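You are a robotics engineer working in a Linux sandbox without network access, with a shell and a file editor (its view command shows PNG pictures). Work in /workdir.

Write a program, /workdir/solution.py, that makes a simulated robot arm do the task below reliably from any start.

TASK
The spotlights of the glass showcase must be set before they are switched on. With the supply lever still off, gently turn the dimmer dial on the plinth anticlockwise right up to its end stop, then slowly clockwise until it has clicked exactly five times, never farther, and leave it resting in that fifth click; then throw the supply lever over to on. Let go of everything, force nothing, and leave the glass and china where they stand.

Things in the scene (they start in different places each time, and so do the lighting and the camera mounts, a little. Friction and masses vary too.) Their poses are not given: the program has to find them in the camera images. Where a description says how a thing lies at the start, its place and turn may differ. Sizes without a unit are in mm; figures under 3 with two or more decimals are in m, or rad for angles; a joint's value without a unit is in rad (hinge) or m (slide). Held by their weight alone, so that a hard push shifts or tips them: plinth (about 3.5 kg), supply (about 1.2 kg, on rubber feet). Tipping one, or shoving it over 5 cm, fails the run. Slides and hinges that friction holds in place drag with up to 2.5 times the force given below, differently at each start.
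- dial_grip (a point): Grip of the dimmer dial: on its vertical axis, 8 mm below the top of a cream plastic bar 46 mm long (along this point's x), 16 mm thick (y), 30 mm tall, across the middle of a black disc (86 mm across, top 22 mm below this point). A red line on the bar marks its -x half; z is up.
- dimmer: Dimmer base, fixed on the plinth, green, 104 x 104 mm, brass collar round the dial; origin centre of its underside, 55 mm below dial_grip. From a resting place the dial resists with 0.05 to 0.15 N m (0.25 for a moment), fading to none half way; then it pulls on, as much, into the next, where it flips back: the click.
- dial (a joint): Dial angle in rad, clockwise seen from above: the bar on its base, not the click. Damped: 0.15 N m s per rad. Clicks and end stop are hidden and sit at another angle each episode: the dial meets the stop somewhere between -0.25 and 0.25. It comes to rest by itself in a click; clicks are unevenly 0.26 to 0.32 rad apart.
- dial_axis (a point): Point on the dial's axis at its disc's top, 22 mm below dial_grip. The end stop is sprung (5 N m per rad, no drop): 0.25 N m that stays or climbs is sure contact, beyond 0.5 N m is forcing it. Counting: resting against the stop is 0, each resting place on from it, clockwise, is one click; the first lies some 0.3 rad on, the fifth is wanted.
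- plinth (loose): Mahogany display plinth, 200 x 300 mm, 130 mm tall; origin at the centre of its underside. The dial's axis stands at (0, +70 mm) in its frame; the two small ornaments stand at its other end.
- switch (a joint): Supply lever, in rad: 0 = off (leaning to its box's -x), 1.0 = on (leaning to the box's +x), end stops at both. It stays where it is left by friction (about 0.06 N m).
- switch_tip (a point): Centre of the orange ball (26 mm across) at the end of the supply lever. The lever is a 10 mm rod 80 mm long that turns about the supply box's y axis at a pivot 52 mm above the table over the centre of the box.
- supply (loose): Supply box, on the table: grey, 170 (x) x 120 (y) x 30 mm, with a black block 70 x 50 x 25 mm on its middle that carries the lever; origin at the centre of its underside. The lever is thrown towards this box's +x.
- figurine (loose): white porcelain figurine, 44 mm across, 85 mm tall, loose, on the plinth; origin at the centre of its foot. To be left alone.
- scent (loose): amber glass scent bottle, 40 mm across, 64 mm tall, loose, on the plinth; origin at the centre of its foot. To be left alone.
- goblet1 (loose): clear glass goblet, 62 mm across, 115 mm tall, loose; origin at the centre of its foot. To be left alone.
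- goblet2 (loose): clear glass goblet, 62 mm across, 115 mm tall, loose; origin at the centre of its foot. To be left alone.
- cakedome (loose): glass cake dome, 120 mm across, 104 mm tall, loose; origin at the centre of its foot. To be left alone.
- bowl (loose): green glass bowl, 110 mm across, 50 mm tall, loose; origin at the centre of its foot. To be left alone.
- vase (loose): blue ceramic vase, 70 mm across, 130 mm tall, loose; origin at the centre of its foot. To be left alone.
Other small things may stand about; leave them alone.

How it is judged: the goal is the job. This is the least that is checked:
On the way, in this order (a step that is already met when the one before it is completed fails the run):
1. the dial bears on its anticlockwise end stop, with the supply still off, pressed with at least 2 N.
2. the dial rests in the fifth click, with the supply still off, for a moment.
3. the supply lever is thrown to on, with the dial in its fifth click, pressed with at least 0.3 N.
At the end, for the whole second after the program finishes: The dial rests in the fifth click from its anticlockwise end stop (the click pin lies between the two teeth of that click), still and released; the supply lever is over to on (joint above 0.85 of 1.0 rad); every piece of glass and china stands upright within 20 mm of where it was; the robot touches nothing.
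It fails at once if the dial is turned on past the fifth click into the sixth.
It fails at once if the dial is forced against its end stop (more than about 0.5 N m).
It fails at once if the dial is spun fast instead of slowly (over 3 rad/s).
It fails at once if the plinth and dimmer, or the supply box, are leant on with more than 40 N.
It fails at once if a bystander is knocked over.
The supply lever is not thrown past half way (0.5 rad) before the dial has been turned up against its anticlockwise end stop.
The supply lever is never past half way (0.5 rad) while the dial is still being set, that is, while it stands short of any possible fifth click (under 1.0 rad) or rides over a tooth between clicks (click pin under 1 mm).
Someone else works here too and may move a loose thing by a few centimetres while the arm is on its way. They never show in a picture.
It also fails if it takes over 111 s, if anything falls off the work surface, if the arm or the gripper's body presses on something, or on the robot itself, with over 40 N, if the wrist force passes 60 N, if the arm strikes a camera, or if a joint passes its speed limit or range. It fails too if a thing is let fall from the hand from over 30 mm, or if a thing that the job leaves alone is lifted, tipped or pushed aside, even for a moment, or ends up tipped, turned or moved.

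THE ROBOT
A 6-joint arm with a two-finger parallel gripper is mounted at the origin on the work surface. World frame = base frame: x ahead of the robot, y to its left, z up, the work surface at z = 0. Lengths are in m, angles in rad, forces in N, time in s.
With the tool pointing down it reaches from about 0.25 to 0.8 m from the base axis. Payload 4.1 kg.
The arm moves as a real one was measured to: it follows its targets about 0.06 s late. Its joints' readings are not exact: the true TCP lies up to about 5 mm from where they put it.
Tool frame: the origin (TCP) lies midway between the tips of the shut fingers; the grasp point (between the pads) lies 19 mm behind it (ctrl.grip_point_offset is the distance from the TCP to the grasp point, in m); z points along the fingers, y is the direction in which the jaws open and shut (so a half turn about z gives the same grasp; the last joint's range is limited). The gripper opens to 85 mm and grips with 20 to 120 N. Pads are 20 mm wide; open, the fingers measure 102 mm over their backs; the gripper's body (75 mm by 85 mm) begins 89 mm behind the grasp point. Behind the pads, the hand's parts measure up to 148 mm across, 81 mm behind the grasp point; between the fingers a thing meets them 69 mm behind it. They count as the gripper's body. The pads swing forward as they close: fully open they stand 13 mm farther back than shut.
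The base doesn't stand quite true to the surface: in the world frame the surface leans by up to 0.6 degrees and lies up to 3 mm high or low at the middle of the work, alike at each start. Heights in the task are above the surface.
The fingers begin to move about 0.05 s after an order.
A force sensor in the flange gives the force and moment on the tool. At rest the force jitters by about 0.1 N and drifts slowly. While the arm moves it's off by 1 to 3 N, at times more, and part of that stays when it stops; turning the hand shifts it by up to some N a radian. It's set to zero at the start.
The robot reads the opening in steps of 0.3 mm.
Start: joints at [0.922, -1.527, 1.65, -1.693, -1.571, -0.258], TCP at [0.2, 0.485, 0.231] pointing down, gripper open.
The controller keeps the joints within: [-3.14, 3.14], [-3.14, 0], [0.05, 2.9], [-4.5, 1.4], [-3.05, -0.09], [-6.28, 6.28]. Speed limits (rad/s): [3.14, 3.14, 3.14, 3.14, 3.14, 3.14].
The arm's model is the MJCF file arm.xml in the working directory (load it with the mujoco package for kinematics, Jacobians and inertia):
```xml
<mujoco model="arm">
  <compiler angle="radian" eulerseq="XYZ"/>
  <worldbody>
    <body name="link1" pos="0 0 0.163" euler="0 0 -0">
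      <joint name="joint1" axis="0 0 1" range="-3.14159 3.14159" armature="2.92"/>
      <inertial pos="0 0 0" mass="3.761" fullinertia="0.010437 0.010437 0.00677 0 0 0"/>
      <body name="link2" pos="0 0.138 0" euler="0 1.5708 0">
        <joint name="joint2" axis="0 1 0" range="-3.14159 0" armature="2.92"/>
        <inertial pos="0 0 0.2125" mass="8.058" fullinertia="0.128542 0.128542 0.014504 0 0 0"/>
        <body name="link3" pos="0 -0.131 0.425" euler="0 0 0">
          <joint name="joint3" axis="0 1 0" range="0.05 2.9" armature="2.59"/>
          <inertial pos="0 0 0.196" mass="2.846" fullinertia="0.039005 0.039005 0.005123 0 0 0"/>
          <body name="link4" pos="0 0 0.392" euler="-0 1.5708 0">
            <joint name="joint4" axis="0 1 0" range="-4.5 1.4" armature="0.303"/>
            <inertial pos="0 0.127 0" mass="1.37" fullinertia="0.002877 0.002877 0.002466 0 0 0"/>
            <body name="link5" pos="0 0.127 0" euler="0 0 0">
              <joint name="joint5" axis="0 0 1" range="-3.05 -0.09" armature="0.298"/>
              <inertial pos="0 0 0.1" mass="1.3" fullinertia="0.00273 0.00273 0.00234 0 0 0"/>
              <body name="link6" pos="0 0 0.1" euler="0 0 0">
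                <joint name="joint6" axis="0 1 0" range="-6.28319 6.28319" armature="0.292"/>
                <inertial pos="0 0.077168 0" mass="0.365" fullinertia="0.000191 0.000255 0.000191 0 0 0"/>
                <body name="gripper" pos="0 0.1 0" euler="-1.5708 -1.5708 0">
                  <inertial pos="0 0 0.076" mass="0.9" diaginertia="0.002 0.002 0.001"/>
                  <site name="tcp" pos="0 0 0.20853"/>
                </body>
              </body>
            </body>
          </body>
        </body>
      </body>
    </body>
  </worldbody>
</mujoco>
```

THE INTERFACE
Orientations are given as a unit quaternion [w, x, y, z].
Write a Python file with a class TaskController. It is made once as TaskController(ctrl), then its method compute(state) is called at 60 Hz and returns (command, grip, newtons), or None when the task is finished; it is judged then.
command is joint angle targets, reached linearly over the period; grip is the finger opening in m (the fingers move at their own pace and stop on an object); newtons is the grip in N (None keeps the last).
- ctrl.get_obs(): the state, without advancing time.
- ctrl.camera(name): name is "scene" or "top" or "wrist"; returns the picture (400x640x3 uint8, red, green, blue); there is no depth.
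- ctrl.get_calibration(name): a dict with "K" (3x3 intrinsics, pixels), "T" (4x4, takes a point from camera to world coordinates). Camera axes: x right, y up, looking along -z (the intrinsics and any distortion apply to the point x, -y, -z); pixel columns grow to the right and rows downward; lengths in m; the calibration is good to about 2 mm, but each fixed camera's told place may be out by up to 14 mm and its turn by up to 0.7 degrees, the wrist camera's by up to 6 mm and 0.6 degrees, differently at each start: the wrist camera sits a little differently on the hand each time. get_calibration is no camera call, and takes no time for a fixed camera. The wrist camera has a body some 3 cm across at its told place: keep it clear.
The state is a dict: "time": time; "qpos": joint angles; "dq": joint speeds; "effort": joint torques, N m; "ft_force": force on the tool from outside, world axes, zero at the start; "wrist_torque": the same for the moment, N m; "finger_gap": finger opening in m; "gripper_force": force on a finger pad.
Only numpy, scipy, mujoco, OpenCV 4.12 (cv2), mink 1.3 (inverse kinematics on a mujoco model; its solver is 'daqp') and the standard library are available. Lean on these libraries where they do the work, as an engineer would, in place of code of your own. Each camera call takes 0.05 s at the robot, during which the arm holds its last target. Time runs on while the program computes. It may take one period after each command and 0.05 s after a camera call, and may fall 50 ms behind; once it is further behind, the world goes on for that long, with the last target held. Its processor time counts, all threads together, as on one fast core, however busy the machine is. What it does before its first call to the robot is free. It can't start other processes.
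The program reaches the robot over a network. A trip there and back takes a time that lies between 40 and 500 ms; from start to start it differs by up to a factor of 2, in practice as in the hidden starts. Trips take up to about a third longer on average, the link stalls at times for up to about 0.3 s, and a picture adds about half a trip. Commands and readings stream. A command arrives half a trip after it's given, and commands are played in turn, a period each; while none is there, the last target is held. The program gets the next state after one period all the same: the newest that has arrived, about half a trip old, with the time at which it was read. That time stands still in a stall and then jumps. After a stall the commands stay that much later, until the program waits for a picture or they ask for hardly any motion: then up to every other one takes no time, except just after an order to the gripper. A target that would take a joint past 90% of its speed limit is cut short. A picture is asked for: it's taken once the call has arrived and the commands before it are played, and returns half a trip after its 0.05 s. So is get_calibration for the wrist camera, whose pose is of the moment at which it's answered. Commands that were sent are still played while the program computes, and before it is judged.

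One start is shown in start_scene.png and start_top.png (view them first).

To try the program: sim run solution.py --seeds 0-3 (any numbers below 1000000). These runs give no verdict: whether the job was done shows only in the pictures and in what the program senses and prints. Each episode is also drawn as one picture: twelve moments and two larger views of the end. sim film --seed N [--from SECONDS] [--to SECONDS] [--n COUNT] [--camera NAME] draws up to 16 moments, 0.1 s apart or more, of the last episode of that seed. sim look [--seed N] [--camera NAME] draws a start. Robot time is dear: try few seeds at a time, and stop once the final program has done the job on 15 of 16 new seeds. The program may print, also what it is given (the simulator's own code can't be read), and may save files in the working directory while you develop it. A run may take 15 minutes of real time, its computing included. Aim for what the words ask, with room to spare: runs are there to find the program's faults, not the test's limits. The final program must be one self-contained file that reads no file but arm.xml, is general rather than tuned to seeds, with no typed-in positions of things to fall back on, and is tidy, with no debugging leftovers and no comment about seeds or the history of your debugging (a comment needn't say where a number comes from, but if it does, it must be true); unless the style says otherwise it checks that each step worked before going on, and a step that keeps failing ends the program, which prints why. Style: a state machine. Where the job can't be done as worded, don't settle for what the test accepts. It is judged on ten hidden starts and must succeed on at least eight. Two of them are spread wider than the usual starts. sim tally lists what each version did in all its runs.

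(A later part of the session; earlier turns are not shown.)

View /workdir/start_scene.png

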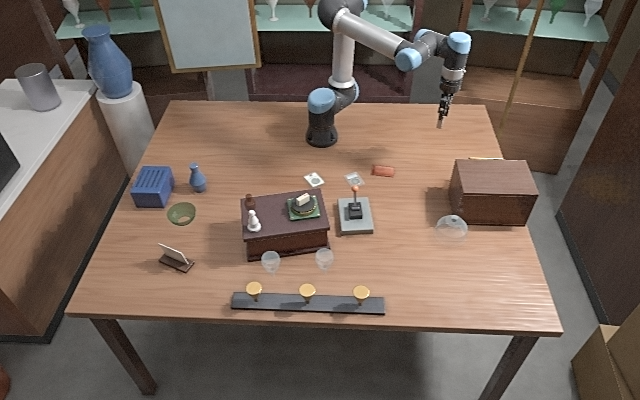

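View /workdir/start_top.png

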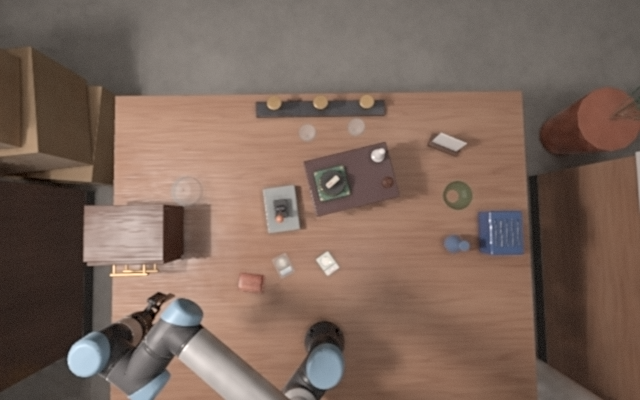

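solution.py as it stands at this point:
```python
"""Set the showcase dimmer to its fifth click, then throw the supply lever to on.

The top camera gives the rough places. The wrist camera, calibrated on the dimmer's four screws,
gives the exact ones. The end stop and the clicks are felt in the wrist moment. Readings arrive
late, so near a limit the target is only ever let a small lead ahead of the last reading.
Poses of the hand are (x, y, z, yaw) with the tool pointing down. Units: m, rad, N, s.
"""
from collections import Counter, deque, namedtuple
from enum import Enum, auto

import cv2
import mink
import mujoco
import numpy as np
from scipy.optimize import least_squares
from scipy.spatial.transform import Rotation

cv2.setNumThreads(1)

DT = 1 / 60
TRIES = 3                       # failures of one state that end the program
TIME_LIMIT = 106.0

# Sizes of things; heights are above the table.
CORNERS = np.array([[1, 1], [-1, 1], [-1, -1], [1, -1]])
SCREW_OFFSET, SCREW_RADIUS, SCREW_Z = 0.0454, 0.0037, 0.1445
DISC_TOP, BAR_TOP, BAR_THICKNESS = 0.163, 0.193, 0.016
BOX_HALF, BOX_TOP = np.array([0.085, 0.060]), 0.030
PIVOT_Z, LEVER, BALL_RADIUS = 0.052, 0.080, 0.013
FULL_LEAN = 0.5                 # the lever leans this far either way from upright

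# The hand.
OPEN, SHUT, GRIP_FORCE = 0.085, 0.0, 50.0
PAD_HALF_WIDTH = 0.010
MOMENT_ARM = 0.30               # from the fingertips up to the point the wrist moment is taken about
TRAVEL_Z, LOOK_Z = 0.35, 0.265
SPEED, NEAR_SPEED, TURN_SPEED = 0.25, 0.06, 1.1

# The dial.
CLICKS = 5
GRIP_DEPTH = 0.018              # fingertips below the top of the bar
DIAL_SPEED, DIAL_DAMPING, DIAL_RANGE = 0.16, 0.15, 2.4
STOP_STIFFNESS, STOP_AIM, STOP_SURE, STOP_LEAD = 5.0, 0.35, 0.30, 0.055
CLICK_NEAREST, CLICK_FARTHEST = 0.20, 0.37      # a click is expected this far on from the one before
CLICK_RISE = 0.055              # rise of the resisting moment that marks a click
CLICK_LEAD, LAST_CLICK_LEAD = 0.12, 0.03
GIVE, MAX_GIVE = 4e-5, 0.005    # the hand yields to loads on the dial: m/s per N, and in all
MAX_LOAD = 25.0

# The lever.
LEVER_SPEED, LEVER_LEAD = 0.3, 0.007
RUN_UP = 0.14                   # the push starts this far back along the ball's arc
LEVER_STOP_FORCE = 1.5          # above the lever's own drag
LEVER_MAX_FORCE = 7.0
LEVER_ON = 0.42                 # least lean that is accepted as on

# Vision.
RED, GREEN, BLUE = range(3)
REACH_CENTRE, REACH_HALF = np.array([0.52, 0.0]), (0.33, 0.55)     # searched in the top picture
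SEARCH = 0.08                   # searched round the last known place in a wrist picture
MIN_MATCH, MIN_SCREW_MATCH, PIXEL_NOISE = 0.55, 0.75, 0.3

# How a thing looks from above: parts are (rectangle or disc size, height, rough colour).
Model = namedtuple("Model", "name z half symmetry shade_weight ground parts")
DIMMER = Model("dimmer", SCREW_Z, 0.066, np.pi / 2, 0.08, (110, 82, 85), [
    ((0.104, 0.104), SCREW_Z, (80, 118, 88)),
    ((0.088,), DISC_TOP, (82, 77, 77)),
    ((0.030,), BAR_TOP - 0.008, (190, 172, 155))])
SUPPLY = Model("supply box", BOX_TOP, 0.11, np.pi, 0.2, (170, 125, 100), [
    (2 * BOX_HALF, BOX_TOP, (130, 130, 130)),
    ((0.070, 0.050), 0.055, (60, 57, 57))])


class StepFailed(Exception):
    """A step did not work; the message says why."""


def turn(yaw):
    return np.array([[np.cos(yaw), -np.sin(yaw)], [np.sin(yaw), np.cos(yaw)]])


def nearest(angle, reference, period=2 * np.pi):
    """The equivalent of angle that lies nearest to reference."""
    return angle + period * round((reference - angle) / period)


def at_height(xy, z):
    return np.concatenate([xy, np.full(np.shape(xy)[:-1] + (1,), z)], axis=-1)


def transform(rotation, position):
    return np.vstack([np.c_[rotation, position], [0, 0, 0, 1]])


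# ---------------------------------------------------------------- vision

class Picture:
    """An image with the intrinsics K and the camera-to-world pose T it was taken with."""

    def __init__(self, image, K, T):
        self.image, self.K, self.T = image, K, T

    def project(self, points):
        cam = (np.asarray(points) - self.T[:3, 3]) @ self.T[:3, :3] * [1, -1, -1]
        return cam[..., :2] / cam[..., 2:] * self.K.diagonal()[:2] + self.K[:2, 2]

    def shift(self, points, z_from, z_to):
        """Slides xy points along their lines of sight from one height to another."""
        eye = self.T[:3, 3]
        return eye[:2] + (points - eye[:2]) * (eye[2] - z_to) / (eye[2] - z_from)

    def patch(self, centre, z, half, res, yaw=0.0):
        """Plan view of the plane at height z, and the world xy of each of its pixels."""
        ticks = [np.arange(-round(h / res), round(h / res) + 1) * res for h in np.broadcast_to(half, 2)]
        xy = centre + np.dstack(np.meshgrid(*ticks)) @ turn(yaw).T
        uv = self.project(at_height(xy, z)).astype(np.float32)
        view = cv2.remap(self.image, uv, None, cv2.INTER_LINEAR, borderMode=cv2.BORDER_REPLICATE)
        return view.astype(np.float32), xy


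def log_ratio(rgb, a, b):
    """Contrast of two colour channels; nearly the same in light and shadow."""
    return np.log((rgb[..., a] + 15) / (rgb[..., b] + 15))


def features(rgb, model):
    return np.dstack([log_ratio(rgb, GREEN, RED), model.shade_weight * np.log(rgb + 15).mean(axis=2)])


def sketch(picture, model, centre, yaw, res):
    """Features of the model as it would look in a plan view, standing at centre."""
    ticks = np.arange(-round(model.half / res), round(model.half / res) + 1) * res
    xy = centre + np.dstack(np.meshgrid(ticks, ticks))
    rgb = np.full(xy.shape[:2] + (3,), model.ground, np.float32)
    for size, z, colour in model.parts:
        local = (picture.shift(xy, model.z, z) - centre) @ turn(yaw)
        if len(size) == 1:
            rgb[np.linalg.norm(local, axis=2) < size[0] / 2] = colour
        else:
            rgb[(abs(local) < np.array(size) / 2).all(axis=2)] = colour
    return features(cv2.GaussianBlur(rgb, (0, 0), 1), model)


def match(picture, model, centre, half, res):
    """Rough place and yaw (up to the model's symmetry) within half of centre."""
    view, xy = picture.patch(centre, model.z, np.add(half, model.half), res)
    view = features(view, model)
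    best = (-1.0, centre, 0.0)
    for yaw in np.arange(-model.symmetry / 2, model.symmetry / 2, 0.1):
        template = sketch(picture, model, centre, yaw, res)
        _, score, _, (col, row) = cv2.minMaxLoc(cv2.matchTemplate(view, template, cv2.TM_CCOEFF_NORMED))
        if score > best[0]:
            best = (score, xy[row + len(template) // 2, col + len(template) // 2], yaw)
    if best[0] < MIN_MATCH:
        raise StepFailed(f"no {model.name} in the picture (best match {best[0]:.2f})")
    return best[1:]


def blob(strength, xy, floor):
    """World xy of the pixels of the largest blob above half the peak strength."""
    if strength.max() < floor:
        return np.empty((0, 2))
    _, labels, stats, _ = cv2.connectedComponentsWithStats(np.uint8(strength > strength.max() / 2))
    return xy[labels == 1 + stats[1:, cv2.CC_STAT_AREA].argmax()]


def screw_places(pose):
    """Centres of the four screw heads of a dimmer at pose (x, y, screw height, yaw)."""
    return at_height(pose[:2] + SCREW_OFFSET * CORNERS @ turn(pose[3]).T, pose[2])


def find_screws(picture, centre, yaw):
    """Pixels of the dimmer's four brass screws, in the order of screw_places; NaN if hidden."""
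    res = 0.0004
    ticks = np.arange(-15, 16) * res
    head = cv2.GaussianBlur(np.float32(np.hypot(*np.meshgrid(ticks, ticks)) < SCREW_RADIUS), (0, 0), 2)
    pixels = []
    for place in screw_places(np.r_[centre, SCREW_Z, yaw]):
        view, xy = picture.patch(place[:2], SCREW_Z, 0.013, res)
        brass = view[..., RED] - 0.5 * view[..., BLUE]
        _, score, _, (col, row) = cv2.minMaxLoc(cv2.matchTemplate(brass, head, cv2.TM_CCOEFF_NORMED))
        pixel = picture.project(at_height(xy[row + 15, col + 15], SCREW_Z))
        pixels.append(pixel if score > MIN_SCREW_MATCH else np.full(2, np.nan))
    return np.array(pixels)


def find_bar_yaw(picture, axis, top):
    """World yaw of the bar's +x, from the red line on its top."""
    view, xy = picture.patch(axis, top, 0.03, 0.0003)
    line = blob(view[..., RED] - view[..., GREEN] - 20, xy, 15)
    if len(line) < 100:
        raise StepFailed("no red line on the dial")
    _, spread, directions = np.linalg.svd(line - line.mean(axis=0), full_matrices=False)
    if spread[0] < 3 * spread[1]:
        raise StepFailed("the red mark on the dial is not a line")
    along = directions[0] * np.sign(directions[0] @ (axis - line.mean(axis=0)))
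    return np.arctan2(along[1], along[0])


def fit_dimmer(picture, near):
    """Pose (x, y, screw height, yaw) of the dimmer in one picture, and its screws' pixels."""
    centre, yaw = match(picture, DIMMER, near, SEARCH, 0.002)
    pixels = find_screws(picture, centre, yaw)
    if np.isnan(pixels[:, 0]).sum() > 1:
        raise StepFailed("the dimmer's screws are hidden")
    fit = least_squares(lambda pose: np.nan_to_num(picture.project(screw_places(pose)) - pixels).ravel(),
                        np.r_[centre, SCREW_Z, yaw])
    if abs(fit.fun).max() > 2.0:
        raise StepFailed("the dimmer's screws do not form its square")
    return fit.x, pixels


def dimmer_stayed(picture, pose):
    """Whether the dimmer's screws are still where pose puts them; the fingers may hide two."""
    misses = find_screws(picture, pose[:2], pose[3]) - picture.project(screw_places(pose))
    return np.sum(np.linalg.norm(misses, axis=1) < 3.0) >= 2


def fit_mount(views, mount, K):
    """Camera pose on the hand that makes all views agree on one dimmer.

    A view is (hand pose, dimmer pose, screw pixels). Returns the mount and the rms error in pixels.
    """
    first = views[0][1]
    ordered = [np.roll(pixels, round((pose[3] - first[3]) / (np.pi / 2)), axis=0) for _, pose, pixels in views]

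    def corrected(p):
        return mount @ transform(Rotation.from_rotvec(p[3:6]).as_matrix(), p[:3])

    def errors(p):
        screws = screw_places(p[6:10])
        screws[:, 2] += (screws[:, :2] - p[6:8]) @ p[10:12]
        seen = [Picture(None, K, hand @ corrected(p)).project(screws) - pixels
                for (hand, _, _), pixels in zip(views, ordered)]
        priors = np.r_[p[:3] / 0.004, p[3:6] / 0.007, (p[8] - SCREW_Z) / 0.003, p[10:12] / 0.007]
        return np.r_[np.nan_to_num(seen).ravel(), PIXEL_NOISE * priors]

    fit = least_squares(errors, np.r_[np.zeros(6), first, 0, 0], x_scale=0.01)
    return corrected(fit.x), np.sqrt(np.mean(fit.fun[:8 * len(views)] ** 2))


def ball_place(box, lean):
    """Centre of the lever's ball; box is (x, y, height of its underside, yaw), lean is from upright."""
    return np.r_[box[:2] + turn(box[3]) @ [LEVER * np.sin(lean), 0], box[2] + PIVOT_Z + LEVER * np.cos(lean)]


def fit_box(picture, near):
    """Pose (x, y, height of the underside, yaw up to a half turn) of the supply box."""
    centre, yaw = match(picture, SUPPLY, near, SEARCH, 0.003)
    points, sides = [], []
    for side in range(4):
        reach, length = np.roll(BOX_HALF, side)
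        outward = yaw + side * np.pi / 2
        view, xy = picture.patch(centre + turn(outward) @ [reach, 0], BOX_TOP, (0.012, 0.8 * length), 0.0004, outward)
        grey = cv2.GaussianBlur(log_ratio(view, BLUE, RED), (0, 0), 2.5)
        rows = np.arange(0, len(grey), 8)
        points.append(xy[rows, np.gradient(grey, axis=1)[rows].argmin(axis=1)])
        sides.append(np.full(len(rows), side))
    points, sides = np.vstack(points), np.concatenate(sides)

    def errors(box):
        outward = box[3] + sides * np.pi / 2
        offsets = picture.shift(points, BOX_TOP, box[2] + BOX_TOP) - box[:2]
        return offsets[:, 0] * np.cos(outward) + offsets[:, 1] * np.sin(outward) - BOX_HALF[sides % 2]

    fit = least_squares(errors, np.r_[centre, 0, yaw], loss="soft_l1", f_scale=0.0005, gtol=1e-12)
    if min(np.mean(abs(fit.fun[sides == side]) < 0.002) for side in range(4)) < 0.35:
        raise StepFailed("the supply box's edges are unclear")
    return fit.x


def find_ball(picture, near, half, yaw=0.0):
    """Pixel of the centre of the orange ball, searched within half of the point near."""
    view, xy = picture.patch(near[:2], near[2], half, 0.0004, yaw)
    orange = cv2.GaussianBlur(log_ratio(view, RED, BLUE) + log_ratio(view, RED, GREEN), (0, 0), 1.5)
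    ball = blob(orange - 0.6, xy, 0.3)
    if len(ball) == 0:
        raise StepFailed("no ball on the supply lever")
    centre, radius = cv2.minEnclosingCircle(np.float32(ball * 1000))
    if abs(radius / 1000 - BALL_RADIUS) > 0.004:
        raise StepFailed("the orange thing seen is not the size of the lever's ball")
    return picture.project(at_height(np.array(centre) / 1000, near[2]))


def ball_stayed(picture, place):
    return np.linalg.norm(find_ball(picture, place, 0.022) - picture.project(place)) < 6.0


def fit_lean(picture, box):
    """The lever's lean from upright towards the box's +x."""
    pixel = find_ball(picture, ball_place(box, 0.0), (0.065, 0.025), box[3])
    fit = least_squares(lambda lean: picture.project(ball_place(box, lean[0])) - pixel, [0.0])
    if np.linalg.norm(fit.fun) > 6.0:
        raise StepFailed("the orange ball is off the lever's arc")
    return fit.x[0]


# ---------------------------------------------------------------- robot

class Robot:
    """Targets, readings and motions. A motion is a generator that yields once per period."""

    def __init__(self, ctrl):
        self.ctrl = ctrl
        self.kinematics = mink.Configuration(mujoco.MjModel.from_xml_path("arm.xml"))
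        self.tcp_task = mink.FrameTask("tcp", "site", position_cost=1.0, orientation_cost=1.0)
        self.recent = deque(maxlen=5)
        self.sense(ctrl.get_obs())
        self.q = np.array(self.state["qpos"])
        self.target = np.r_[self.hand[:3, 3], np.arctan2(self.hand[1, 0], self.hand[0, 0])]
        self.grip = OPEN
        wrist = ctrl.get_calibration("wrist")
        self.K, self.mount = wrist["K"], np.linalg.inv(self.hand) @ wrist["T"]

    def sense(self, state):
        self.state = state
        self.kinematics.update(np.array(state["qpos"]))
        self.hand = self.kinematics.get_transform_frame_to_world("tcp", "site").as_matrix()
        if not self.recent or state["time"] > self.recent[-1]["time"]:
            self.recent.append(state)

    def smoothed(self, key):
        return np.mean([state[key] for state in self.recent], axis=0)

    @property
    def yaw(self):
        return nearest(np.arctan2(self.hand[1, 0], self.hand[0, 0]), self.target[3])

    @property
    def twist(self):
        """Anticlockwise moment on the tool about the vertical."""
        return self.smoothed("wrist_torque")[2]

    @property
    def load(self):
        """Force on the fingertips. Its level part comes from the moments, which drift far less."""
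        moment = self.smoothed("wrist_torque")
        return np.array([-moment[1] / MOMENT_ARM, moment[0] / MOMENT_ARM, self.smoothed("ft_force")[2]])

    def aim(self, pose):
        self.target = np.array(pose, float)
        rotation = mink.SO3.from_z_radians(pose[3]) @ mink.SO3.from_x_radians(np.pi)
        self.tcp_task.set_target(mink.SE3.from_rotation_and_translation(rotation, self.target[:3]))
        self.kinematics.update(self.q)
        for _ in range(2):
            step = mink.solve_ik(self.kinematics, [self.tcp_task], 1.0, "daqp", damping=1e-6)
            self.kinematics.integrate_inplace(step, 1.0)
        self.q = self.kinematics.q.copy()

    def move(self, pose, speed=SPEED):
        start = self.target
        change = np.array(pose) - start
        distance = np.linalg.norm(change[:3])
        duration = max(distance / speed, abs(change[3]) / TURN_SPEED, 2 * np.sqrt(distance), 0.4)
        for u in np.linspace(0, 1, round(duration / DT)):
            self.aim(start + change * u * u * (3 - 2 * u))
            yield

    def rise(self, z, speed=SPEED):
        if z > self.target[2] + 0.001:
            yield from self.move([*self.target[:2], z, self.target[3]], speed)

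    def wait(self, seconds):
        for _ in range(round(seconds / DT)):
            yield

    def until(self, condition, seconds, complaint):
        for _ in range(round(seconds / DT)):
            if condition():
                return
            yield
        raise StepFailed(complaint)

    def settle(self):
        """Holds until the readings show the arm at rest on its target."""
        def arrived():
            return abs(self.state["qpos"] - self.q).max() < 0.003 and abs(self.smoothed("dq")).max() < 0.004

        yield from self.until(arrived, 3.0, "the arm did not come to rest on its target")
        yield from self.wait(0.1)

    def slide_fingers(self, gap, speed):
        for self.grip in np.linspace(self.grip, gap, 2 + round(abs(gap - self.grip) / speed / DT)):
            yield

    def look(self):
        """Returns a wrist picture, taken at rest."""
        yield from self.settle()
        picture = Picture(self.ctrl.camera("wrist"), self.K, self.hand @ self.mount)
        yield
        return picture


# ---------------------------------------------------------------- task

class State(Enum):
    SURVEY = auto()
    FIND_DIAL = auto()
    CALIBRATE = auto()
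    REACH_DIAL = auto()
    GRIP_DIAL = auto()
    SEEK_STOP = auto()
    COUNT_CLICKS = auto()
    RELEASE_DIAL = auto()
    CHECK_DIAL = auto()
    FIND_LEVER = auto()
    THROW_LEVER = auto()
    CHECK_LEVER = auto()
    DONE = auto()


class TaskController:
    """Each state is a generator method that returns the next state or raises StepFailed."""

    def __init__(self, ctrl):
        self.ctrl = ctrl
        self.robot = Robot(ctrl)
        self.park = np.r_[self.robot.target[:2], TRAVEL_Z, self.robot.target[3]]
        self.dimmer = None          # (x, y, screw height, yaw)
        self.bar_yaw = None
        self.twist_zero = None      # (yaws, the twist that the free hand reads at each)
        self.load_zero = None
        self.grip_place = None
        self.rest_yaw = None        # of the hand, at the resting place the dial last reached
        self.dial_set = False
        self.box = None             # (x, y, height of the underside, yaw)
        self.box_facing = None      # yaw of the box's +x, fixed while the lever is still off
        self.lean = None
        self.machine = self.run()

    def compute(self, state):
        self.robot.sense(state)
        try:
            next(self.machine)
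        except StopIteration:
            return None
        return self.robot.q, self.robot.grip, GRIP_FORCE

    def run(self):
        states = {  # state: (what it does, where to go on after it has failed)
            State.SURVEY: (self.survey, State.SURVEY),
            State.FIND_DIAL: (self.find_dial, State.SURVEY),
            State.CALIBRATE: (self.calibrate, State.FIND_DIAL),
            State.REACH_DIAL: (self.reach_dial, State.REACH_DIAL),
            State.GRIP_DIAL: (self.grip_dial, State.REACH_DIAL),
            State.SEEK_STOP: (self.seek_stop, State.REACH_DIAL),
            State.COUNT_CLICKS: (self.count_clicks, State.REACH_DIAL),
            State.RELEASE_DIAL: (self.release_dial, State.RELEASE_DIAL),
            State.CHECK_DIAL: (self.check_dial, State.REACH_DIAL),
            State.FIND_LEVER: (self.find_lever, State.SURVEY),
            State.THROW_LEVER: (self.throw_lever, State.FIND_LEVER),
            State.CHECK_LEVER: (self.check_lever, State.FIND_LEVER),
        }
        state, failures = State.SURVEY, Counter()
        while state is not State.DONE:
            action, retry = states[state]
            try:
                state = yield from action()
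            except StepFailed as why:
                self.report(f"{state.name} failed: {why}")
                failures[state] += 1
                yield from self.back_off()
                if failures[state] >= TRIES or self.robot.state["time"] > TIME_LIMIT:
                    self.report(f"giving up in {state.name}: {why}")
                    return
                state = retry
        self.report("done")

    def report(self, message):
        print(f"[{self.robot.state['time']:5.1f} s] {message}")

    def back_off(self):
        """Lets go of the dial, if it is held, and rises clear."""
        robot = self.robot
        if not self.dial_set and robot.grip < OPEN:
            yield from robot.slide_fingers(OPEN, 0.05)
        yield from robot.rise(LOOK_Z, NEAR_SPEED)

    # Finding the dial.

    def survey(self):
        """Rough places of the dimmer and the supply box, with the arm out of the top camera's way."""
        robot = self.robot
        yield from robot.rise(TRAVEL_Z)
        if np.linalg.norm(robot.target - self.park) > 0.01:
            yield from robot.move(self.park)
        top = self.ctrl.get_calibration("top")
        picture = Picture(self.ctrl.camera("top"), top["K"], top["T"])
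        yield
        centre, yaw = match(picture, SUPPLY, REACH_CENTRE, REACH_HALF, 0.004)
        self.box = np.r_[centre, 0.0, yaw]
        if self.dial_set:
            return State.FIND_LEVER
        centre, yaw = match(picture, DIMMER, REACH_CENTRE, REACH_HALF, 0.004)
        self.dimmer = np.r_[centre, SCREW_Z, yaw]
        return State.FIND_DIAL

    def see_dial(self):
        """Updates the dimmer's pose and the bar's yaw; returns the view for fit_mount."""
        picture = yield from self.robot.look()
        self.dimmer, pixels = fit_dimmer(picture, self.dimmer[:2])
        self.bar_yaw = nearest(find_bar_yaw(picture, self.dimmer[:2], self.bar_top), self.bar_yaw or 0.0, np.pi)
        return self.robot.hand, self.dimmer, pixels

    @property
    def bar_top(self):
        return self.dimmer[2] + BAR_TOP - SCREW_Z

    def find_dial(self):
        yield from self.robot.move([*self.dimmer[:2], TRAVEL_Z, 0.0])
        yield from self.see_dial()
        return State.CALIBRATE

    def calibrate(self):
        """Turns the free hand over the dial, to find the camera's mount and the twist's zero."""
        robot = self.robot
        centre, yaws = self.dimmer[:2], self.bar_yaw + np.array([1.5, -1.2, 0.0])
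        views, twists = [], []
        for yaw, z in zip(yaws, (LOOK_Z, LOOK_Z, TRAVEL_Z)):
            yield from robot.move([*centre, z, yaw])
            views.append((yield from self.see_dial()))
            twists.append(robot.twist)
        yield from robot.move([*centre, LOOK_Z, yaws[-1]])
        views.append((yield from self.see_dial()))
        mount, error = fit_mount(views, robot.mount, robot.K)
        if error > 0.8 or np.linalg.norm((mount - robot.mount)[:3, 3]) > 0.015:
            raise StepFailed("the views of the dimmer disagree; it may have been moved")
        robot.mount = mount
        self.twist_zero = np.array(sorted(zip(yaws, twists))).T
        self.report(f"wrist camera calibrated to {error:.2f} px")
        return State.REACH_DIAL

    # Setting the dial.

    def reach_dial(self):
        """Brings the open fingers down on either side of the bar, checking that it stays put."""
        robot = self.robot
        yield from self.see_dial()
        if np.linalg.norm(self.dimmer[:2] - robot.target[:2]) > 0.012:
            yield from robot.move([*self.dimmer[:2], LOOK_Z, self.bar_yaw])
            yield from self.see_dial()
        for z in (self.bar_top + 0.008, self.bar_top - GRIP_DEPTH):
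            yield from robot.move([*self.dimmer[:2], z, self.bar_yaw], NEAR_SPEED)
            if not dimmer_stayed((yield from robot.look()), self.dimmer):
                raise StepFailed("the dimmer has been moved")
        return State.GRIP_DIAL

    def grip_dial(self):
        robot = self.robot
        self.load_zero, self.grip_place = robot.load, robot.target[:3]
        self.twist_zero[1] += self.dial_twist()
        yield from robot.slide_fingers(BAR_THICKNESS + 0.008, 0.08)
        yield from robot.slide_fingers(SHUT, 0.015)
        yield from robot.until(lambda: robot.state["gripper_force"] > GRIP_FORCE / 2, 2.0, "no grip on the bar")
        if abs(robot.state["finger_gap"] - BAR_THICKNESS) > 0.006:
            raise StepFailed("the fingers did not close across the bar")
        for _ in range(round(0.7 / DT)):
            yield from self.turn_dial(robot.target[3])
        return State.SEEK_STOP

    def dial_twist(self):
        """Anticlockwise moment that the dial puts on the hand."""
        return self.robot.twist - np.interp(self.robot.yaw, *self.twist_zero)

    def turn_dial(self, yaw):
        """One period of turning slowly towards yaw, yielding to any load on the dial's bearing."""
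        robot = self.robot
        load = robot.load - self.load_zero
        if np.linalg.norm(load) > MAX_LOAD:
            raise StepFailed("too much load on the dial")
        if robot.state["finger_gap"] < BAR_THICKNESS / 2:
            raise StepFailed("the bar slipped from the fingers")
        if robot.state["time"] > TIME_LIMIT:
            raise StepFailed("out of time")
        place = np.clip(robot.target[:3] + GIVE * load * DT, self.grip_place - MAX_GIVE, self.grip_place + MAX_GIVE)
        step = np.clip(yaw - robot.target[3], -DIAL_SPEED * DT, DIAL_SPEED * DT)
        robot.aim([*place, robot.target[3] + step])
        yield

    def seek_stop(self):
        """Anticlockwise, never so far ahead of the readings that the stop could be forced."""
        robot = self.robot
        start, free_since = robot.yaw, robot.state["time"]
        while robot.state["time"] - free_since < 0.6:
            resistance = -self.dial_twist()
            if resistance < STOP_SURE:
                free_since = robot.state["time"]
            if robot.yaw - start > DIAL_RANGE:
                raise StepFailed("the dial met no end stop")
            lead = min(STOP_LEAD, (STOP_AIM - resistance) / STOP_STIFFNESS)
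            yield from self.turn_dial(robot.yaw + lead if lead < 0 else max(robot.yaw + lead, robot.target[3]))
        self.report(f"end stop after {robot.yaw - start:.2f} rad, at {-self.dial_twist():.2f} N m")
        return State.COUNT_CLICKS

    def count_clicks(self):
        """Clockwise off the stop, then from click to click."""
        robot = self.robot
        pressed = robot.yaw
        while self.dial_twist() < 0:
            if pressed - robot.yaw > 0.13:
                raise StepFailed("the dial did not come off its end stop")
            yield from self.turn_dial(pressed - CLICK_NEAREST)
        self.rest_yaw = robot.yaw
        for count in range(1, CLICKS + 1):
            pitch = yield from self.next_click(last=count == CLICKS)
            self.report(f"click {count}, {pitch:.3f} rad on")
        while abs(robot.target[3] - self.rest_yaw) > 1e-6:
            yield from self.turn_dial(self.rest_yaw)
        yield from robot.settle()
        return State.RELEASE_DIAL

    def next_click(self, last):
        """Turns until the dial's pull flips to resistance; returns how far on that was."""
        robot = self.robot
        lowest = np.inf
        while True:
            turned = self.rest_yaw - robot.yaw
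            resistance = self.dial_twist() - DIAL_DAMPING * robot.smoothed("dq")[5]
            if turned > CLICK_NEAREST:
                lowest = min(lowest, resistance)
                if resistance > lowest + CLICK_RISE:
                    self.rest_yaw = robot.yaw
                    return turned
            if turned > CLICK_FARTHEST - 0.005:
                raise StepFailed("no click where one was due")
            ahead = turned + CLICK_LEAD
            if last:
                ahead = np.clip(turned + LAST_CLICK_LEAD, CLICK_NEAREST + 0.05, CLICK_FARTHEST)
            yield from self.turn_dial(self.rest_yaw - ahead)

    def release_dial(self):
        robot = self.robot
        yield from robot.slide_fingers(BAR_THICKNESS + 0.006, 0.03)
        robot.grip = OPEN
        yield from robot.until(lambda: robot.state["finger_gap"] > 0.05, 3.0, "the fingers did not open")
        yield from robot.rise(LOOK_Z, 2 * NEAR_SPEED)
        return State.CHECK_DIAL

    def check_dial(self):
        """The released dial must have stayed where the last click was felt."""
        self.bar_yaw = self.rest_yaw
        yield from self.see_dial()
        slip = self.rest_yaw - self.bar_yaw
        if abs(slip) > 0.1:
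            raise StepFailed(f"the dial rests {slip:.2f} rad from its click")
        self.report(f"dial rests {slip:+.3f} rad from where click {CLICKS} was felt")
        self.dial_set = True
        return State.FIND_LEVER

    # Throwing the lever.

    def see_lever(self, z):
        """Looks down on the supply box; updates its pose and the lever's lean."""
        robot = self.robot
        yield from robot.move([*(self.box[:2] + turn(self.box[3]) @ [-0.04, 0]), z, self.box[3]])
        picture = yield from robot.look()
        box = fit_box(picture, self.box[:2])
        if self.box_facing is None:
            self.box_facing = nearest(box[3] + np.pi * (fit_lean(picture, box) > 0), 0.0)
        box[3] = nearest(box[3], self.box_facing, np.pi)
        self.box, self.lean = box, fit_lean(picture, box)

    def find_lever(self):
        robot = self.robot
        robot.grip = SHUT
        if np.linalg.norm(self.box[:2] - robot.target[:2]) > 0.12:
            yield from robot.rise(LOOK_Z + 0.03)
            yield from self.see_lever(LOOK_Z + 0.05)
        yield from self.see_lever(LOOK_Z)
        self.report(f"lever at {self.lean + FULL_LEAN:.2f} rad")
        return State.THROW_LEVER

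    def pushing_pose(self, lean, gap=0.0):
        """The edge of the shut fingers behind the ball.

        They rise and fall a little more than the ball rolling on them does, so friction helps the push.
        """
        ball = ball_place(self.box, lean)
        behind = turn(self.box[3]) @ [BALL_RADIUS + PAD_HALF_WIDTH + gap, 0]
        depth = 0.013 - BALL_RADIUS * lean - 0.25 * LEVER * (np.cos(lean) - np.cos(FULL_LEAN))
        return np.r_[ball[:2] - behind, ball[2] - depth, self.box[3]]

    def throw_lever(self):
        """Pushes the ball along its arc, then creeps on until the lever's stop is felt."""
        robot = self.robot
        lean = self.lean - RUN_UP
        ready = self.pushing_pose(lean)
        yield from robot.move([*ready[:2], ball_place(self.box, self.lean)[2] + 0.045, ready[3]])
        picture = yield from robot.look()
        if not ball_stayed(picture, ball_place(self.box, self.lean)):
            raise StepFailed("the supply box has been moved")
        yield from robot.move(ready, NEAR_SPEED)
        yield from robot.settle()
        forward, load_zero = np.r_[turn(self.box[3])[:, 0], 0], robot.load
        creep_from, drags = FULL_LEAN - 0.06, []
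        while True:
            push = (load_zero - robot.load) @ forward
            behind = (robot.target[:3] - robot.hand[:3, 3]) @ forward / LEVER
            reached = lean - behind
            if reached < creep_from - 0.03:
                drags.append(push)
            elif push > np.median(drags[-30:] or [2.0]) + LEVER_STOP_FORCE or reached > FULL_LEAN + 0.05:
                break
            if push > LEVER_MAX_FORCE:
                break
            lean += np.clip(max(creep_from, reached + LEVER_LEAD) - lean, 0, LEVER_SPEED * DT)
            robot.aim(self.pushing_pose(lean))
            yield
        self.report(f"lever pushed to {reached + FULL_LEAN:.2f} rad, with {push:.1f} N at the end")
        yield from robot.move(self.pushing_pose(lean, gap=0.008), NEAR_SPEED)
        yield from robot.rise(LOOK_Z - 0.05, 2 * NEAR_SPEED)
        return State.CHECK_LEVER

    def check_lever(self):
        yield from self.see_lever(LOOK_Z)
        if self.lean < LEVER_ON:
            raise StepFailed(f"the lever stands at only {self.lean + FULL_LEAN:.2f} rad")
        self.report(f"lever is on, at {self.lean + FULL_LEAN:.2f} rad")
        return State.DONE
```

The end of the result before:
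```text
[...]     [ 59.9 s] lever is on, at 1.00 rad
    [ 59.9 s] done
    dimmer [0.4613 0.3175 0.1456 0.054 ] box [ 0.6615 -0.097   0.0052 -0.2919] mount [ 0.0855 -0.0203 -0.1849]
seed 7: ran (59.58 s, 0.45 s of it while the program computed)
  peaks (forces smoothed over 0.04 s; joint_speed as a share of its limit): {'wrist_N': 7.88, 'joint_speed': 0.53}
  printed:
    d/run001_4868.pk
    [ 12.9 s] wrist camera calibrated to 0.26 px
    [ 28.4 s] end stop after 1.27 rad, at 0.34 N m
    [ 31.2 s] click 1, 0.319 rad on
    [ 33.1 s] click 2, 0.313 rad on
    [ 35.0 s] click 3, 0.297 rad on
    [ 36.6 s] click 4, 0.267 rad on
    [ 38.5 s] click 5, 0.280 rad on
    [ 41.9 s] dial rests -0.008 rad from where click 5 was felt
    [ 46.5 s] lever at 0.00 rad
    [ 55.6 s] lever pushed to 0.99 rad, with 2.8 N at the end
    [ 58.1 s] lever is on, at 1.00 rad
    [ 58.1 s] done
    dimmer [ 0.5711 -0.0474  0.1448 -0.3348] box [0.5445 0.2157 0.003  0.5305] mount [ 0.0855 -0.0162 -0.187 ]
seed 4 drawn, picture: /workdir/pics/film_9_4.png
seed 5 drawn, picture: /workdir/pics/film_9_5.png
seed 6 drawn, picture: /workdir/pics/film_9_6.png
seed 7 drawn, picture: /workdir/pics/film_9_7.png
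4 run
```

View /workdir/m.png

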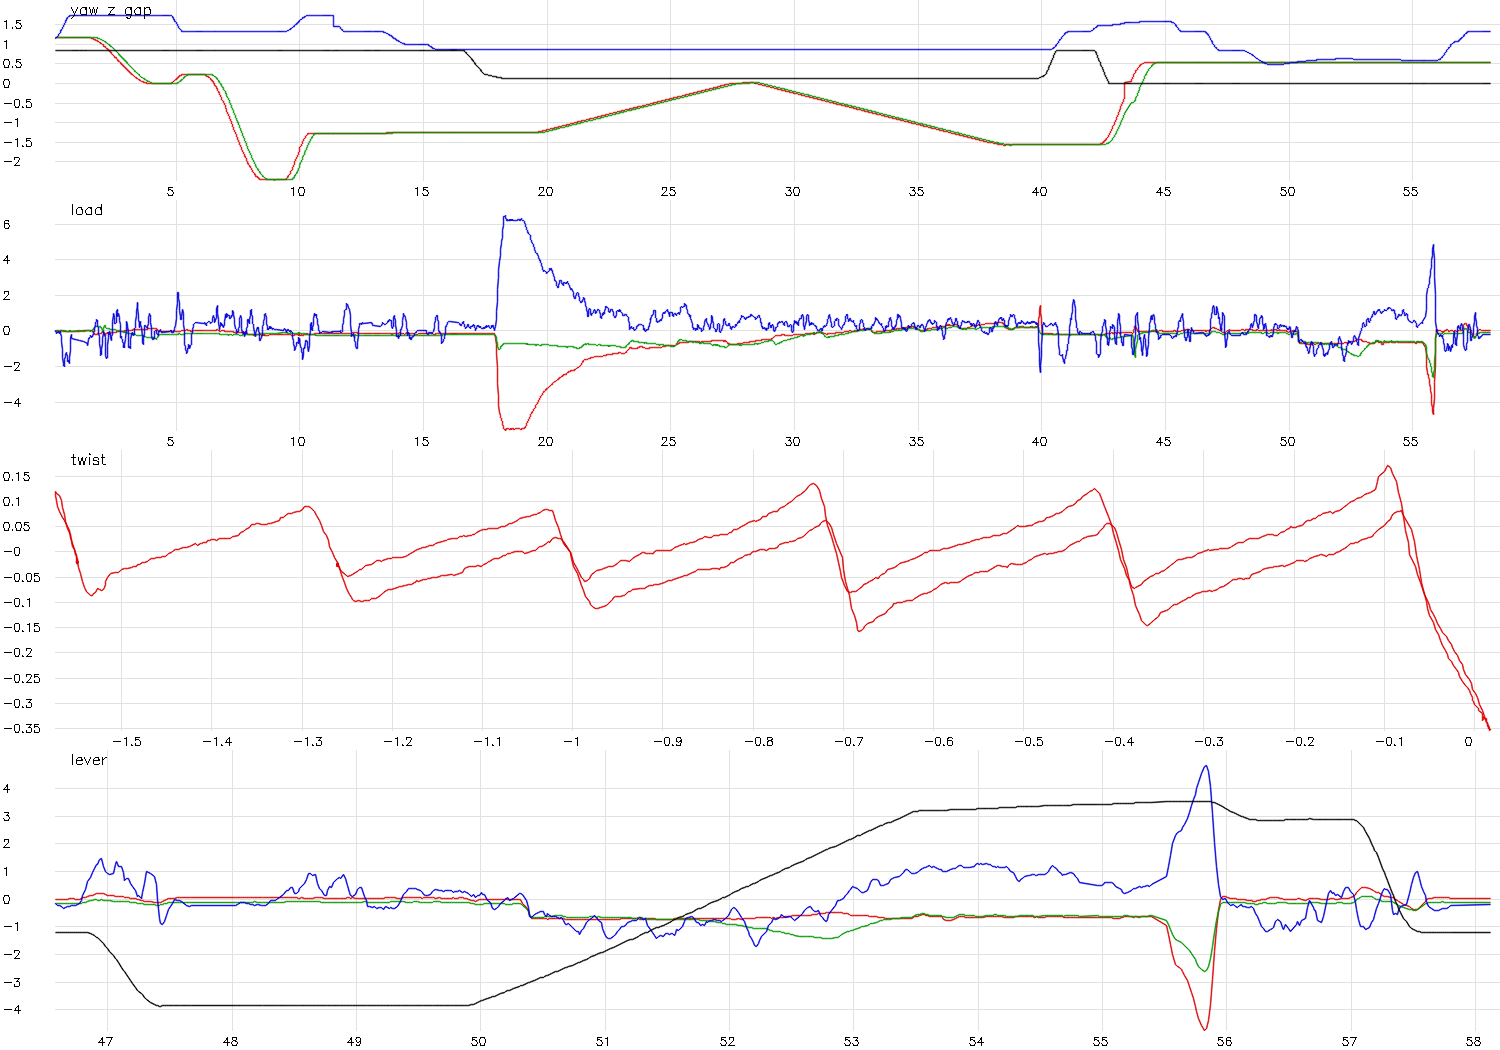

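```bash
cd /workdir; cp solution.py v1.py; python - <<'E'
s=open('solution.py').read()
def rep(a,b):
    global s
    assert s.count(a)==1,a
    s=s.replace(a,b)
def between(a,b,new):
    global s
    i,j=s.index(a),s.index(b); s=s[:i]+new+s[j:]
between("def blob(","def screw_places",'''def find_disc(picture, tint, radius, near, half, yaw=0.0):
    """Pixel of the centre of a round spot of high tint(rgb) within half of near; NaN if there is none."""
    res = 0.0004
    rim = round(1.5 * radius / res)
    ticks = np.arange(-rim, rim + 1) * res
    disc = cv2.GaussianBlur(np.float32(np.hypot(*np.meshgrid(ticks, ticks)) < radius), (0, 0), 2)
    view, xy = picture.patch(near[:2], near[2], np.add(half, rim * res), res, yaw)
    _, score, _, (col, row) = cv2.minMaxLoc(cv2.matchTemplate(tint(view), disc, cv2.TM_CCOEFF_NORMED))
    if score < MIN_DISC_MATCH:
        return np.full(2, np.nan)
    return picture.project(at_height(xy[row + rim, col + rim], near[2]))


def brass(rgb):
    return rgb[..., RED] - 0.5 * rgb[..., BLUE]


def orange(rgb):
    return log_ratio(rgb, RED, BLUE) + log_ratio(rgb, RED, GREEN)


''')
between("def find_screws","def find_bar_yaw",'''def find_screws(picture, pose):
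    """Pixels of the dimmer's screws, in the order of screw_places; NaN if hidden."""
    return np.array([find_disc(picture, brass, SCREW_RADIUS, place, 0.007) for place in screw_places(pose)])


''')
rep('''    line = blob(view[..., RED] - view[..., GREEN] - 20, xy, 15)
    if len(line) < 100:
        raise StepFailed("no red line on the dial")
''','''    red = view[..., RED] - view[..., GREEN] - 20
    if red.max() < 15:
        raise StepFailed("no red line on the dial")
    _, labels, stats, _ = cv2.connectedComponentsWithStats(np.uint8(red > red.max() / 2))
    line = xy[labels == 1 + stats[1:, cv2.CC_STAT_AREA].argmax()]
''')
rep("    if spread[0] < 3 * spread[1]:","    if len(line) < 100 or spread[0] < 3 * spread[1]:")
rep('''    pixels = find_screws(picture, centre, yaw)
''','''    rough = np.r_[centre, SCREW_Z, yaw]
    pixels = find_screws(picture, rough)
''')
rep('''.ravel(),
                        np.r_[centre, SCREW_Z, yaw])''','''.ravel(), rough)''')
rep("find_screws(picture, pose[:2], pose[3])","find_screws(picture, pose)")
between("def find_ball","# ---------------------------------------------------------------- robot",'''def ball_stayed(picture, place):
    return np.linalg.norm(find_disc(picture, orange, BALL_RADIUS, place, 0.008) - picture.project(place)) < 6.0


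def fit_lean(picture, box):
    """The lever's lean from upright towards the box's +x."""
    pixel = find_disc(picture, orange, BALL_RADIUS, ball_place(box, 0.0), (0.052, 0.010), box[3])
    if np.isnan(pixel).any():
        raise StepFailed("no ball on the supply lever")
    fit = least_squares(lambda lean: picture.project(ball_place(box, lean[0])) - pixel, [0.0])
    if np.linalg.norm(fit.fun) > 6.0:
        raise StepFailed("the orange ball is off the lever's arc")
    return fit.x[0]


''')
rep("MIN_MATCH, MIN_SCREW_MATCH, PIXEL_NOISE = 0.55, 0.75, 0.3","MIN_MATCH, MIN_DISC_MATCH, PIXEL_NOISE = 0.55, 0.7, 0.3")
rep("0.3, 0.007\n","0.3, 0.006\n"); rep("LEVER_STOP_FORCE = 1.5 ","LEVER_STOP_FORCE = 1.0 ")
for st in "REACH_DIAL: (self.reach_dial","GRIP_DIAL: (self.grip_dial","SEEK_STOP: (self.seek_stop","COUNT_CLICKS: (self.count_clicks","CHECK_DIAL: (self.check_dial":
    rep(st+", State.REACH_DIAL",st+", State.FIND_DIAL")
rep("        self.bar_yaw = None\n","        self.bar_yaw = 0.0          # up to a half turn: the yaw of the hand that grips it\n")
rep("self.bar_yaw or 0.0","self.bar_yaw")
rep('''TRAVEL_Z, 0.0])
        yield from self.see_dial()
        return State.CALIBRATE''','''TRAVEL_Z, self.bar_yaw])
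        yield from self.see_dial()
        return State.CALIBRATE if self.twist_zero is None else State.REACH_DIAL''')
rep('''        yield from self.see_dial()
        if np.linalg.norm(self.dimmer[:2] - robot.target[:2]) > 0.012:
            yield from robot.move([*self.dimmer[:2], LOOK_Z, self.bar_yaw])
            yield from self.see_dial()
''','''        yield from robot.move([*self.dimmer[:2], LOOK_Z, self.bar_yaw])
        yield from self.see_dial()
''')
rep('''        robot.aim([*place, robot.target[3] + step])
''','''        self.bar_yaw = robot.target[3] + step
        robot.aim([*place, self.bar_yaw])
''')
rep('''        self.bar_yaw = self.rest_yaw
''','')
between('''    def throw_lever''',"    def check_lever",'''    def reach_lever(self):
        """Brings the shut fingers down behind the ball, checking that it stays put."""
        ball, ready = ball_place(self.box, self.lean), self.pushing_pose(self.lean - RUN_UP)
        for z, speed in ((ball[2] + 0.045, SPEED), (ready[2], NEAR_SPEED)):
            yield from self.robot.move([*ready[:2], z, ready[3]], speed)
            if not ball_stayed((yield from self.robot.look()), ball):
                raise StepFailed("the supply box has been moved")
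        return State.THROW_LEVER

    def throw_lever(self):
        """Pushes the ball along its arc, then creeps on until the lever's stop is felt."""
        robot = self.robot
        forward, load_zero = np.r_[turn(self.box[3])[:, 0], 0], robot.load
        lean, creep_from = self.lean - RUN_UP, FULL_LEAN - 0.05
        drags = deque([0.0], maxlen=30)
        for _ in range(round(LEVER_TIME / DT)):
            push = (load_zero - robot.load) @ forward
            reached = lean - (robot.target[:3] - robot.hand[:3, 3]) @ forward / LEVER
            if reached < creep_from - 0.02:
                drags.append(push)
            elif push > np.median(drags) + LEVER_STOP_FORCE:
                break
            if push > LEVER_MAX_FORCE or reached > FULL_LEAN + 0.05:
                break
            lean += np.clip(max(creep_from, reached + LEVER_LEAD) - lean, 0, LEVER_SPEED * DT)
            robot.aim(self.pushing_pose(lean))
            yield
        self.report(f"lever pushed to {reached + FULL_LEAN:.2f} rad, with {push:.1f} N at the end")
        yield from robot.move(self.pushing_pose(lean, gap=0.008), NEAR_SPEED)
        yield from robot.rise(LOOK_Z - 0.05, 2 * NEAR_SPEED)
        return State.CHECK_LEVER

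''')
rep('''rad")
        return State.THROW_LEVER''','''rad")
        return State.REACH_LEVER''')
rep("    THROW_LEVER = auto()","    REACH_LEVER = auto()\n    THROW_LEVER = auto()")
rep("            State.THROW_LEVER: (","            State.REACH_LEVER: (self.reach_lever, State.FIND_LEVER),\n            State.THROW_LEVER: (")
rep("LEVER_MAX_FORCE = 7.0","LEVER_MAX_FORCE, LEVER_TIME = 6.0, 15.0")
rep('''        if np.linalg.norm(self.box[:2] - robot.target[:2]) > 0.12:
            yield from robot.rise(LOOK_Z + 0.03)
            yield from self.see_lever(LOOK_Z + 0.05)
''','''        yield from robot.rise(LOOK_Z + 0.03)
        yield from self.see_lever(LOOK_Z + 0.05)
''')
open('solution.py','w').write(s)
E
cat > tv4.py <<'E'
import pickle,glob,numpy as np,v1
src=open('solution.py').read().replace("    if score < MIN_DISC_MATCH","    SC.append(round(score,2))\n    if score < MIN_DISC_MATCH").replace("    if best[0] < MIN_MATCH","    SC.append(-round(best[0],2))\n    if best[0] < MIN_MATCH"); SC=[]; exec(src)
for f in sorted(glob.glob('d/run*')):
    A,P,M=pickle.load(open(f,'rb')); t=[m[0] for m in M if 'rests' in m[1]][0]; box=None; print(f)
    for im,K,T,tt,H in P[1:]:
        p=Picture(im,K,T); SC.clear()
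        if tt<=t and H[2,3]>.25: fit_dimmer(p,H[:2,3]); print(SC,end=' ')
        elif tt>t and H[2,3]>.25: box=fit_box(p,H[:2,3]); l=fit_lean(p,box); print('\n  ',round(l,3),round(v1.fit_lean(p,box),3),SC,end='')
        elif tt>t: print(' ',ball_stayed(p,ball_place(box,l)),SC,end='')
    print()
E
python tv4.py
```

```text
d/run000_3529.pk
[-0.9, 0.96, 0.96, 0.96, 0.98] [-0.88, 0.98, 0.98, 0.93, 0.98] [-0.9, 0.96, 0.98, 0.97, 0.98] [-0.9, 0.97, 0.97, 0.96, 0.98] [-0.89, 0.97, 0.97, 0.96, 0.98] [-0.9, 0.97, 0.97, 0.97, 0.98] [-0.9, 0.98, 0.98, 0.96, 0.98] 
   -0.491 -0.486 [-0.84, 0.96]
   -0.484 -0.486 [-0.83, 0.93]  True [0.96]
   0.491 0.502 [-0.84, 0.98]
d/run001_2694.pk
[-0.91, 0.95, 0.95, 0.96, 0.96] [-0.9, 0.97, 0.94, 0.97, 0.98] [-0.91, 0.92, 0.96, 0.96, 0.96] [-0.91, 0.95, 0.97, 0.97, 0.97] [-0.9, 0.97, 0.96, 0.98, 0.97] [-0.9, 0.97, 0.97, 0.98, 0.97] [-0.9, 0.97, 0.97, 0.98, 0.97] 
   -0.496 -0.486 [-0.86, 0.95]
   -0.484 -0.486 [-0.86, 0.89]  True [0.92]
   0.486 0.496 [-0.86, 0.96]
d/run001_3230.pk
[-0.91, 0.95, 0.95, 0.97, 0.96] [-0.9, 0.97, 0.97, 0.95, 0.96] [-0.9, 0.97, 0.98, 0.98, 0.98] [-0.92, 0.94, 0.96, 0.97, 0.96] [-0.9, 0.95, 0.97, 0.98, 0.98] [-0.91, 0.95, 0.97, 0.98, 0.98] [-0.9, 0.98, 0.98, 0.98, 0.98] 
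   -0.503 -0.499 [-0.86, 0.96]
   -0.496 -0.507 [-0.84, 0.93]  True [0.93]
   0.481 0.492 [-0.84, 0.97]
d/run001_38.pk
[-0.92, 0.96, 0.96, 0.97, 0.96] [-0.91, 0.97, 0.97, 0.97, 0.97] [-0.91, 0.96, 0.97, 0.98, 0.97] [-0.92, 0.95, 0.97, 0.96, 0.97] [-0.92, 0.96, 0.97, 0.98, 0.98] [-0.91, 0.96, 0.97, 0.98, 0.97] [-0.92, 0.97, 0.97, 0.97, 0.98] 
   -0.501 -0.491 [-0.82, 0.96]
   -0.494 -0.488 [-0.8, 0.94]  True [0.92]
   0.493 0.499 [-0.8, 0.98]
d/run001_4868.pk
[-0.9, 0.96, 0.95, 0.97, 0.97] [-0.88, 0.97, 0.94, 0.98, 0.97] [-0.89, 0.96, 0.98, 0.98, 0.97] [-0.9, 0.97, 0.97, 0.98, 0.97] [-0.88, 0.97, 0.97, 0.97, 0.98] [-0.88, 0.97, 0.97, 0.97, 0.98] [-0.89, 0.97, 0.98, 0.97, 0.97] 
   -0.489 -0.491 [-0.87, 0.97]
   -0.483 -0.497 [-0.86, 0.93]  True [0.93]
   0.492 0.497 [-0.86, 0.98]
```

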